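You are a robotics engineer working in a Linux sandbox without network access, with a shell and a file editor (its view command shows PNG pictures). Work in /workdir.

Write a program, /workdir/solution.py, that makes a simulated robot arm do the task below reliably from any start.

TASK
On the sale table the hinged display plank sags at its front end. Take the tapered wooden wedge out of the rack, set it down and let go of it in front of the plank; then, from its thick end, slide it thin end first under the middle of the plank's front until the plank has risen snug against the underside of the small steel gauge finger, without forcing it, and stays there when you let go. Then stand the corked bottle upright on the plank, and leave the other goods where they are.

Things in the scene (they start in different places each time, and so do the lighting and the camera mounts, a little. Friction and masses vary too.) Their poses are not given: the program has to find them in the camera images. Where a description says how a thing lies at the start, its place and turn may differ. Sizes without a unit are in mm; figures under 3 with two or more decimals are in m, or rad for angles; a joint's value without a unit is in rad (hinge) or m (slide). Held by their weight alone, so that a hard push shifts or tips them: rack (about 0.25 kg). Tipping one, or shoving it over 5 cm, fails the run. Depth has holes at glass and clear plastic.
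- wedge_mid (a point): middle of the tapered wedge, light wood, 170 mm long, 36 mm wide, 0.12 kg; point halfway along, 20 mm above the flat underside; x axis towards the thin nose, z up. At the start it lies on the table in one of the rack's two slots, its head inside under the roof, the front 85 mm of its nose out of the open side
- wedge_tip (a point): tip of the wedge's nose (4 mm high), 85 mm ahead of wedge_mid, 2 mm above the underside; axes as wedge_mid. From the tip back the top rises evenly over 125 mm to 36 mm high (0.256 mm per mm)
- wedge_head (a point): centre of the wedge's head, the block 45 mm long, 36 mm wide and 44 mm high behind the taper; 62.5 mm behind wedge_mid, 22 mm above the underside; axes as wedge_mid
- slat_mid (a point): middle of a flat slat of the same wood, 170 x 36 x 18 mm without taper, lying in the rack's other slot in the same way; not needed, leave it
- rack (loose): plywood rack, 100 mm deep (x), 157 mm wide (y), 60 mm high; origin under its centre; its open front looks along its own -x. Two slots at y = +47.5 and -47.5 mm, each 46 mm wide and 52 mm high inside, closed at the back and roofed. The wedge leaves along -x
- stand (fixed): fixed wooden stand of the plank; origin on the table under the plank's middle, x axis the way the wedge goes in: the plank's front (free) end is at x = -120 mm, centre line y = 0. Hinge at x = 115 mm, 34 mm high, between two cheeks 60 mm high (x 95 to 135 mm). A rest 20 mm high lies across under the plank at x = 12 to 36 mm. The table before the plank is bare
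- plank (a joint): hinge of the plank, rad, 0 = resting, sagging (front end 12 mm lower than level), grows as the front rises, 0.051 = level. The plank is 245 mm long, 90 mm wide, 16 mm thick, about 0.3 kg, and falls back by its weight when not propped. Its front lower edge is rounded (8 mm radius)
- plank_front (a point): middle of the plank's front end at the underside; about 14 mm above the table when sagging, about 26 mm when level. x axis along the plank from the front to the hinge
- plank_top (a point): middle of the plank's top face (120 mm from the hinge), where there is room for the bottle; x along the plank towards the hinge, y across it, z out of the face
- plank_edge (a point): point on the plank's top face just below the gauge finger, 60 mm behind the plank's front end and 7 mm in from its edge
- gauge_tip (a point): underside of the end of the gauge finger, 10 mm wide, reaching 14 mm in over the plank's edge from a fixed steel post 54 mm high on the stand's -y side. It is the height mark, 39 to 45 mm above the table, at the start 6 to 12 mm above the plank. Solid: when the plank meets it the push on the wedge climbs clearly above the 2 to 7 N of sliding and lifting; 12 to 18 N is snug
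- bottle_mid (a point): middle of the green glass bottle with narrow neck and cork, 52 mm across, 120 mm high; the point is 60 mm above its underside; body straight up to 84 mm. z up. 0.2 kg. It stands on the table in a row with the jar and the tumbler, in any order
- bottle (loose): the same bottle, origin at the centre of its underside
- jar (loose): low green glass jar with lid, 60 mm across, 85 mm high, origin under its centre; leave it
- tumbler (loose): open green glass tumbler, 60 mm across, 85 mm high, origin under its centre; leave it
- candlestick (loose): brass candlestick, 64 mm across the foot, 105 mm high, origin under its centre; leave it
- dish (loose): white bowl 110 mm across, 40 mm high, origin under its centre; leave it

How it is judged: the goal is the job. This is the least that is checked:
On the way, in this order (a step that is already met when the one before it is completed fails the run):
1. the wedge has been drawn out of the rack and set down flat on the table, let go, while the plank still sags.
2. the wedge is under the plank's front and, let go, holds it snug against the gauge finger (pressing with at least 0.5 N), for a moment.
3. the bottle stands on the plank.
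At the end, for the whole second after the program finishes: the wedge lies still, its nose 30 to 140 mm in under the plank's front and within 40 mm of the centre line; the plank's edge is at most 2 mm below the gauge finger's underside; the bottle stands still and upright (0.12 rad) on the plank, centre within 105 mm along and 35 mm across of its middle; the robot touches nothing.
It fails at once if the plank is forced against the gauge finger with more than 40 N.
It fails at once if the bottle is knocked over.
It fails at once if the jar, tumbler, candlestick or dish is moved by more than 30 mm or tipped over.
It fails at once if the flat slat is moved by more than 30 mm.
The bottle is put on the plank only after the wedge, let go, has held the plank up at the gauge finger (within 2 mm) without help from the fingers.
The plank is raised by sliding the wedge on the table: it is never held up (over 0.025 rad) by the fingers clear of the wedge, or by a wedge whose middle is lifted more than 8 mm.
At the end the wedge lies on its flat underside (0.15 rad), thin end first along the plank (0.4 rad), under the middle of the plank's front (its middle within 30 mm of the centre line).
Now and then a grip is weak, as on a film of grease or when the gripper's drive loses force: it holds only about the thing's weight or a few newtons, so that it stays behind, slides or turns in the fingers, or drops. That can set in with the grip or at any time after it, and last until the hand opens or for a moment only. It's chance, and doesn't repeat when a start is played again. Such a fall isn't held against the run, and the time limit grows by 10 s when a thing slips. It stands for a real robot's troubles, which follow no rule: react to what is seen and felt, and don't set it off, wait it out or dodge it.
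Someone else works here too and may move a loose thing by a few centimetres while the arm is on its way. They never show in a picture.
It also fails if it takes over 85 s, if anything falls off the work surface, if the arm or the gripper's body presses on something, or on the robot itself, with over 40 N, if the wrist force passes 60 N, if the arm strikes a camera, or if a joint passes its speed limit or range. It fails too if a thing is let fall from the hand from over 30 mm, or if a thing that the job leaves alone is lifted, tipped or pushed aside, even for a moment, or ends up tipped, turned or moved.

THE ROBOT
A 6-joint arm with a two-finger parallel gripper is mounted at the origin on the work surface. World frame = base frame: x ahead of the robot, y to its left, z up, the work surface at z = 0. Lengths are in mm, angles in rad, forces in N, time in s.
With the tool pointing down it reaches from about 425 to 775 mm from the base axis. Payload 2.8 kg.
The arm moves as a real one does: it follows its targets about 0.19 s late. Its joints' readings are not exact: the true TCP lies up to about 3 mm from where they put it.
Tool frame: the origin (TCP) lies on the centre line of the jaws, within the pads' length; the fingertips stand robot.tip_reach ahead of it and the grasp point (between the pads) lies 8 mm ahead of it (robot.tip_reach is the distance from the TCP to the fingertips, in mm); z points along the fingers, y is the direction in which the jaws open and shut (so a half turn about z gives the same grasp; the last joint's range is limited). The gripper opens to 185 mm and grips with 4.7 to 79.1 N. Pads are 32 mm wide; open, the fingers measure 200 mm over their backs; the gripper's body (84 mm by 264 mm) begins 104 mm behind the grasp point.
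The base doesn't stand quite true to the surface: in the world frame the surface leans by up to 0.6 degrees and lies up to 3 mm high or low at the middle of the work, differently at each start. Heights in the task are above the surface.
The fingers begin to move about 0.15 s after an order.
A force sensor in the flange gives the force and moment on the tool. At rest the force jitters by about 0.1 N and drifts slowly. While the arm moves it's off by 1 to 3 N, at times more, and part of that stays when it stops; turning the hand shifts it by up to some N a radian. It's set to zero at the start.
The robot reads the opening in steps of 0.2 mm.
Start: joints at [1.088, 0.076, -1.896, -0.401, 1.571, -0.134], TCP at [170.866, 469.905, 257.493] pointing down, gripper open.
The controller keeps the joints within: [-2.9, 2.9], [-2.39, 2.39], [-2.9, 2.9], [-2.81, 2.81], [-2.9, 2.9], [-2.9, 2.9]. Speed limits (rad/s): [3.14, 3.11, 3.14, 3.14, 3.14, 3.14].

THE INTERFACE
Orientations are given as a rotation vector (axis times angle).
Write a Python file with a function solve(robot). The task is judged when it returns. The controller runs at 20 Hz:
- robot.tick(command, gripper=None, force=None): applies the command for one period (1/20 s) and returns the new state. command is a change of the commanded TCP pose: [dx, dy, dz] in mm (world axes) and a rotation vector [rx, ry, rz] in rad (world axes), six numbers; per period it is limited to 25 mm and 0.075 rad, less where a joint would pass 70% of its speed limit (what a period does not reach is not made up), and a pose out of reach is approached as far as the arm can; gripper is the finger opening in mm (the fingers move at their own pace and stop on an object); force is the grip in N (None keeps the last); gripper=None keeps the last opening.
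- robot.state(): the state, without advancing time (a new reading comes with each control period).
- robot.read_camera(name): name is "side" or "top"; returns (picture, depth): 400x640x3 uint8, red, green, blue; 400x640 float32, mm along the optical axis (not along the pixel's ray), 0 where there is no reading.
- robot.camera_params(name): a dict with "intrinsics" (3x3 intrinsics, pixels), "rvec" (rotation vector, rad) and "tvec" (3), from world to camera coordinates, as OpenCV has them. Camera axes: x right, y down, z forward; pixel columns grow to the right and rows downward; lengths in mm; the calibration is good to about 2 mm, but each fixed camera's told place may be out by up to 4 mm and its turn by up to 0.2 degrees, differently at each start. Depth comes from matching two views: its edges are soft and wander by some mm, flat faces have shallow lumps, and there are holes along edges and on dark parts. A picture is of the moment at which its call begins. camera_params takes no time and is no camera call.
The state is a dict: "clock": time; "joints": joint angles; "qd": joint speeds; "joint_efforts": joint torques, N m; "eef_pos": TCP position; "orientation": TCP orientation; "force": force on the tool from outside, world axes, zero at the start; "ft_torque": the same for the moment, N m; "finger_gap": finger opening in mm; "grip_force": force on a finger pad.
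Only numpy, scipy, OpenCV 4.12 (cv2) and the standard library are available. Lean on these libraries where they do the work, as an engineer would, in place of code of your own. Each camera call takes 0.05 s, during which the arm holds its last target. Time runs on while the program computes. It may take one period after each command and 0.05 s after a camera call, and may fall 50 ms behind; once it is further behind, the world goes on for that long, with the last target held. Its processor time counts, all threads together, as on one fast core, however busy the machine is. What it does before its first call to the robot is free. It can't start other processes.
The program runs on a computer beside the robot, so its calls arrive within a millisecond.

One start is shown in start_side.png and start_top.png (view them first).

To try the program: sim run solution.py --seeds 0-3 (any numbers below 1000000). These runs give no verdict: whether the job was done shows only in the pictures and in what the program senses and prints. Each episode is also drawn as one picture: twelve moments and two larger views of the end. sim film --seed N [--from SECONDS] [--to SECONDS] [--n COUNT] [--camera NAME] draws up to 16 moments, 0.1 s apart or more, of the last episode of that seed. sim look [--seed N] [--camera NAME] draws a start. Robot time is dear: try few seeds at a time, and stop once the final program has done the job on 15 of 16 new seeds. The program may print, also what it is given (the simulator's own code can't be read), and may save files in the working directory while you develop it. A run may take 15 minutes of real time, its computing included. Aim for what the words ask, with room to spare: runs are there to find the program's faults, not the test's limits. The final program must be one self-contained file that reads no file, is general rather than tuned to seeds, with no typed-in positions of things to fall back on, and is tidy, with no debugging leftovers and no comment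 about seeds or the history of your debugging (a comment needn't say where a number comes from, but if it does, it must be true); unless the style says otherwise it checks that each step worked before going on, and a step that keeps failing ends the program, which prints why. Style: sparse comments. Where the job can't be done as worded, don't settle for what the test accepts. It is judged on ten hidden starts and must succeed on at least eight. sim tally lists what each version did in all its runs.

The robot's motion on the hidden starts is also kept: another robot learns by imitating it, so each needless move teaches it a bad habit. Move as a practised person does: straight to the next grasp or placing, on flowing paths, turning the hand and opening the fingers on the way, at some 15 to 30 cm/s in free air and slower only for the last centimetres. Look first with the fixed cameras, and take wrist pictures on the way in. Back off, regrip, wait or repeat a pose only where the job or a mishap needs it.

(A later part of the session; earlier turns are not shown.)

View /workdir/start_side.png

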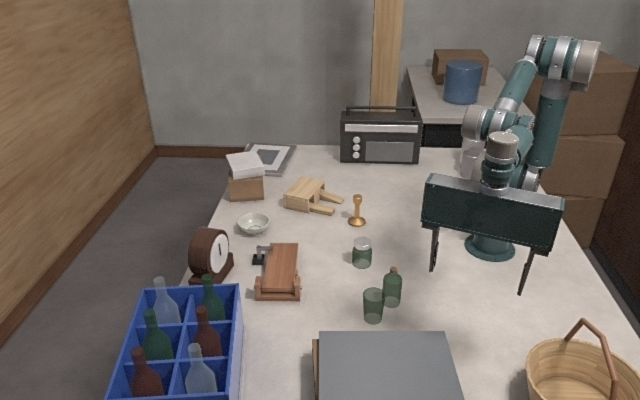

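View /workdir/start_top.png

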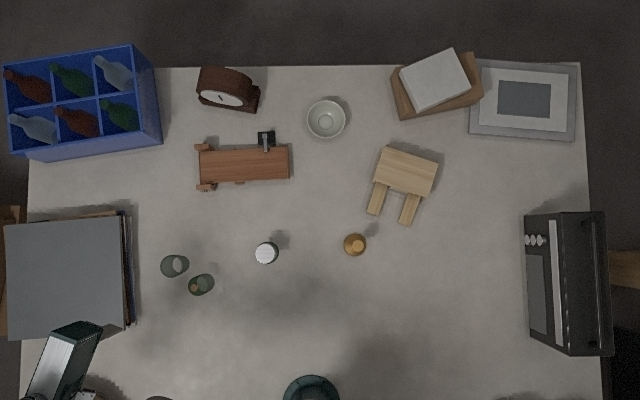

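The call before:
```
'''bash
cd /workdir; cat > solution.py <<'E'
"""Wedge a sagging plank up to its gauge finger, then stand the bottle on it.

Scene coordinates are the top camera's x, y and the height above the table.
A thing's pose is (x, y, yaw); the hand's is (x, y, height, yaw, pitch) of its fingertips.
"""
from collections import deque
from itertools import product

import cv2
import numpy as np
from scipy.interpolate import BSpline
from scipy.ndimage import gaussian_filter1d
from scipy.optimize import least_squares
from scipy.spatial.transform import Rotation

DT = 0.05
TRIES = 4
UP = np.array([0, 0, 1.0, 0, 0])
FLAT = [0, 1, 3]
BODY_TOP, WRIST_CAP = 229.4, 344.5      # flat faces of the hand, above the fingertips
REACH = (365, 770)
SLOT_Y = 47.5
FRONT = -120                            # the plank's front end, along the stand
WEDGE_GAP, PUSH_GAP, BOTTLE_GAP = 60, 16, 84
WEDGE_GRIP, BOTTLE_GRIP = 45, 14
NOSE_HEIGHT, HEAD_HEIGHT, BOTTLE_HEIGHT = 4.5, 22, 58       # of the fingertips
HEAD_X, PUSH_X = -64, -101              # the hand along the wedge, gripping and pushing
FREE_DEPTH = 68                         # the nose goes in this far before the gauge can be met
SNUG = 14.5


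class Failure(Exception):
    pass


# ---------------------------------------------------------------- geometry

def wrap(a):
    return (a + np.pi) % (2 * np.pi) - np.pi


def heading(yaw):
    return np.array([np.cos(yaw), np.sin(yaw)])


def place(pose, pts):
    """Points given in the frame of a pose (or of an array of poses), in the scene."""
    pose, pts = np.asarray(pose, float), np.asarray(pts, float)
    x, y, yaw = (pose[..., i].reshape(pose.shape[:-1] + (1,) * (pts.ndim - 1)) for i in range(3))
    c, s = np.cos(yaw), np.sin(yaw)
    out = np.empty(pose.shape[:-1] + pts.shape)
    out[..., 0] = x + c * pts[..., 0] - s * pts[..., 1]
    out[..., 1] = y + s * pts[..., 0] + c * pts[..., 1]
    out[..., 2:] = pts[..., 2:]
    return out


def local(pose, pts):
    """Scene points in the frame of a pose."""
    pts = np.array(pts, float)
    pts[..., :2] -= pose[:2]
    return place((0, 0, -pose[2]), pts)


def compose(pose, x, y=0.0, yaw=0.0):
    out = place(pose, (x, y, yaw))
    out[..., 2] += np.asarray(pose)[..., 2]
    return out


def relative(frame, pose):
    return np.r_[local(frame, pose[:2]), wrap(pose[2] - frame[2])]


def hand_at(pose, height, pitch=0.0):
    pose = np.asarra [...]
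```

View /workdir/a.png

```text
0 0.69 ['jar', 'candlestick', 'tumbler'] 8 [0. 0.] [6.03 1.24]
[[ 871.56 -397.04    1.64  153.25   77.38    0.    -50.    134.88]
 [ 868.05  226.64    1.4    89.27   42.11    0.    -50.    171.51]
 [ 788.95  582.91    1.72  161.77   86.38    0.    -50.    151.22]
 [ 814.46  -49.88    1.56   55.8    54.93    0.    -50.     36.85]
 [ 791.81 -581.79    0.71   32.8    19.26    0.    -50.     22.83]
 [ 787.07 -525.44    2.97   20.06   18.04    0.    -50.     21.77]
 [ 369.6   626.06    1.64  198.93  167.46    0.    -50.     90.82]
 [ 340.24 -709.71    0.03  175.76  118.14    0.    -50.    241.89]]
     direct=True behind=True tight=False room=16.5 dyaw=0.0 pitch=0.0 z=127 croom=8.0 rmin=405 tg=[-130.    0.    0.] T=[0.05 0.   0.   0.18]
1 0.32 ['jar', 'candlestick', 'tumbler'] 6 [0. 0.] [-0.52 12.14]
     direct=True behind=True tight=False room=16.5 dyaw=0.0 pitch=0.0 z=29 croom=8.0 rmin=429 tg=[-130.   -0.    0.] T=[0.05 0.   0.   0.14]
2 0.23 ['jar', 'candlestick', 'tumbler'] 8 [ 1.34 -4.82] [ 1.71 -3.97]
     direct=True behind=True tight=False room=28.1 dyaw=0.0 pitch=0.0 z=110 croom=8.0 rmin=531 tg=[-129.98   -0.6     0.06] T=[0.03 0.   0.   0.21]
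3 0.21 ['jar', 'candlestick', 'tumbler'] 9 [0. 0.] [-1.8  -2.27]
     direct=True behind=True tight=False room=16.5 dyaw=0.0 pitch=0.0 z=38 croom=8.0 rmin=453 tg=[-130.   -0.    0.] T=[0.05 0.   0.   0.18]
4 0.24 ['jar', 'candlestick', 'tumbler'] 8 [0. 0.] [-5.    1.03]
     direct=False behind=True tight=True room=11.0 dyaw=0.16 pitch=0.0 z=84 croom=8.5 rmin=415 tg=[-145.52    0.      1.04] T=[0.04 0.09 0.05 0.21]
5 0.19 ['jar', 'candlestick', 'tumbler'] 8 [ 1.41 -1.21] [-5.   -3.73]
     direct=True behind=True tight=False room=25.6 dyaw=0.0 pitch=0.0 z=39 croom=8.0 rmin=429 tg=[-130.   -0.    0.] T=[0.05 0.   0.   0.16]
6 0.2 ['jar', 'candlestick', 'tumbler'] 7 [0.86 3.41] [  1.24 -12.39]
     direct=True behind=True tight=True room=9.2 dyaw=0.25 pitch=0.18 z=118 croom=8.6 rmin=451 tg=[-130.    0.    0.] T=[0.03 0.   0.05 0.2 ]
7 0.17 ['jar', 'candlestick', 'tumbler'] 7 [0. 0.] [ 1.24 -3.5 ]
   FAIL the wedge's way out of the rack is blocked
8 0.18 ['candlestick', 'jar', 'tumbler'] 8 [0. 0.] [-3.54 -2.32]
     direct=True behind=True tight=True room=13.3 dyaw=0.45 pitch=0.0 z=40 croom=6.4 rmin=528 tg=[-130.   -0.    0.] T=[0.06 0.   0.08 0.18]
9 0.2 ['jar', 'candlestick', 'tumbler'] 8 [0. 0.] [2.98 2.04]
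     direct=True behind=True tight=False room=16.5 dyaw=0.0 pitch=0.0 z=25 croom=8.0 rmin=474 tg=[-129.98    0.6    -0.06] T=[0.04 0.   0.   0.17]
10 0.18 ['jar', 'candlestick', 'tumbler'] 11 [0. 0.] [ 1.92 -4.12]
     direct=False behind=True tight=False room=64.8 dyaw=0.0 pitch=0.0 z=14 croom=8.0 rmin=511 tg=[-138.94   -0.     -0.52] T=[0.04 0.04 0.   0.13]
11 0.21 ['jar', 'candlestick', 'tumbler'] 9 [0. 0.] [-7.84 -0.52]
     direct=True behind=True tight=True room=12.6 dyaw=0.16 pitch=0.18 z=89 croom=8.4 rmin=443 tg=[-132.33   15.     -0.13] T=[0.05 0.18 0.07 0.17]
12 0.18 ['jar', 'candlestick', 'tumbler'] 9 [0. 0.] [ 4.74 -2.84]
     direct=True behind=True tight=False room=22.7 dyaw=0.0 pitch=0.0 z=38 croom=8.0 rmin=502 tg=[-130.   -0.    0.] T=[0.03 0.   0.   0.11]
13 0.18 ['jar', 'candlestick', 'tumbler'] 9 [0. 0.] [-6.71  6.28]
     direct=True behind=True tight=True room=18.4 dyaw=-0.16 pitch=0.0 z=38 croom=8.5 rmin=539 tg=[-130.   -0.    0.] T=[0.08 0.   0.05 0.11]
```

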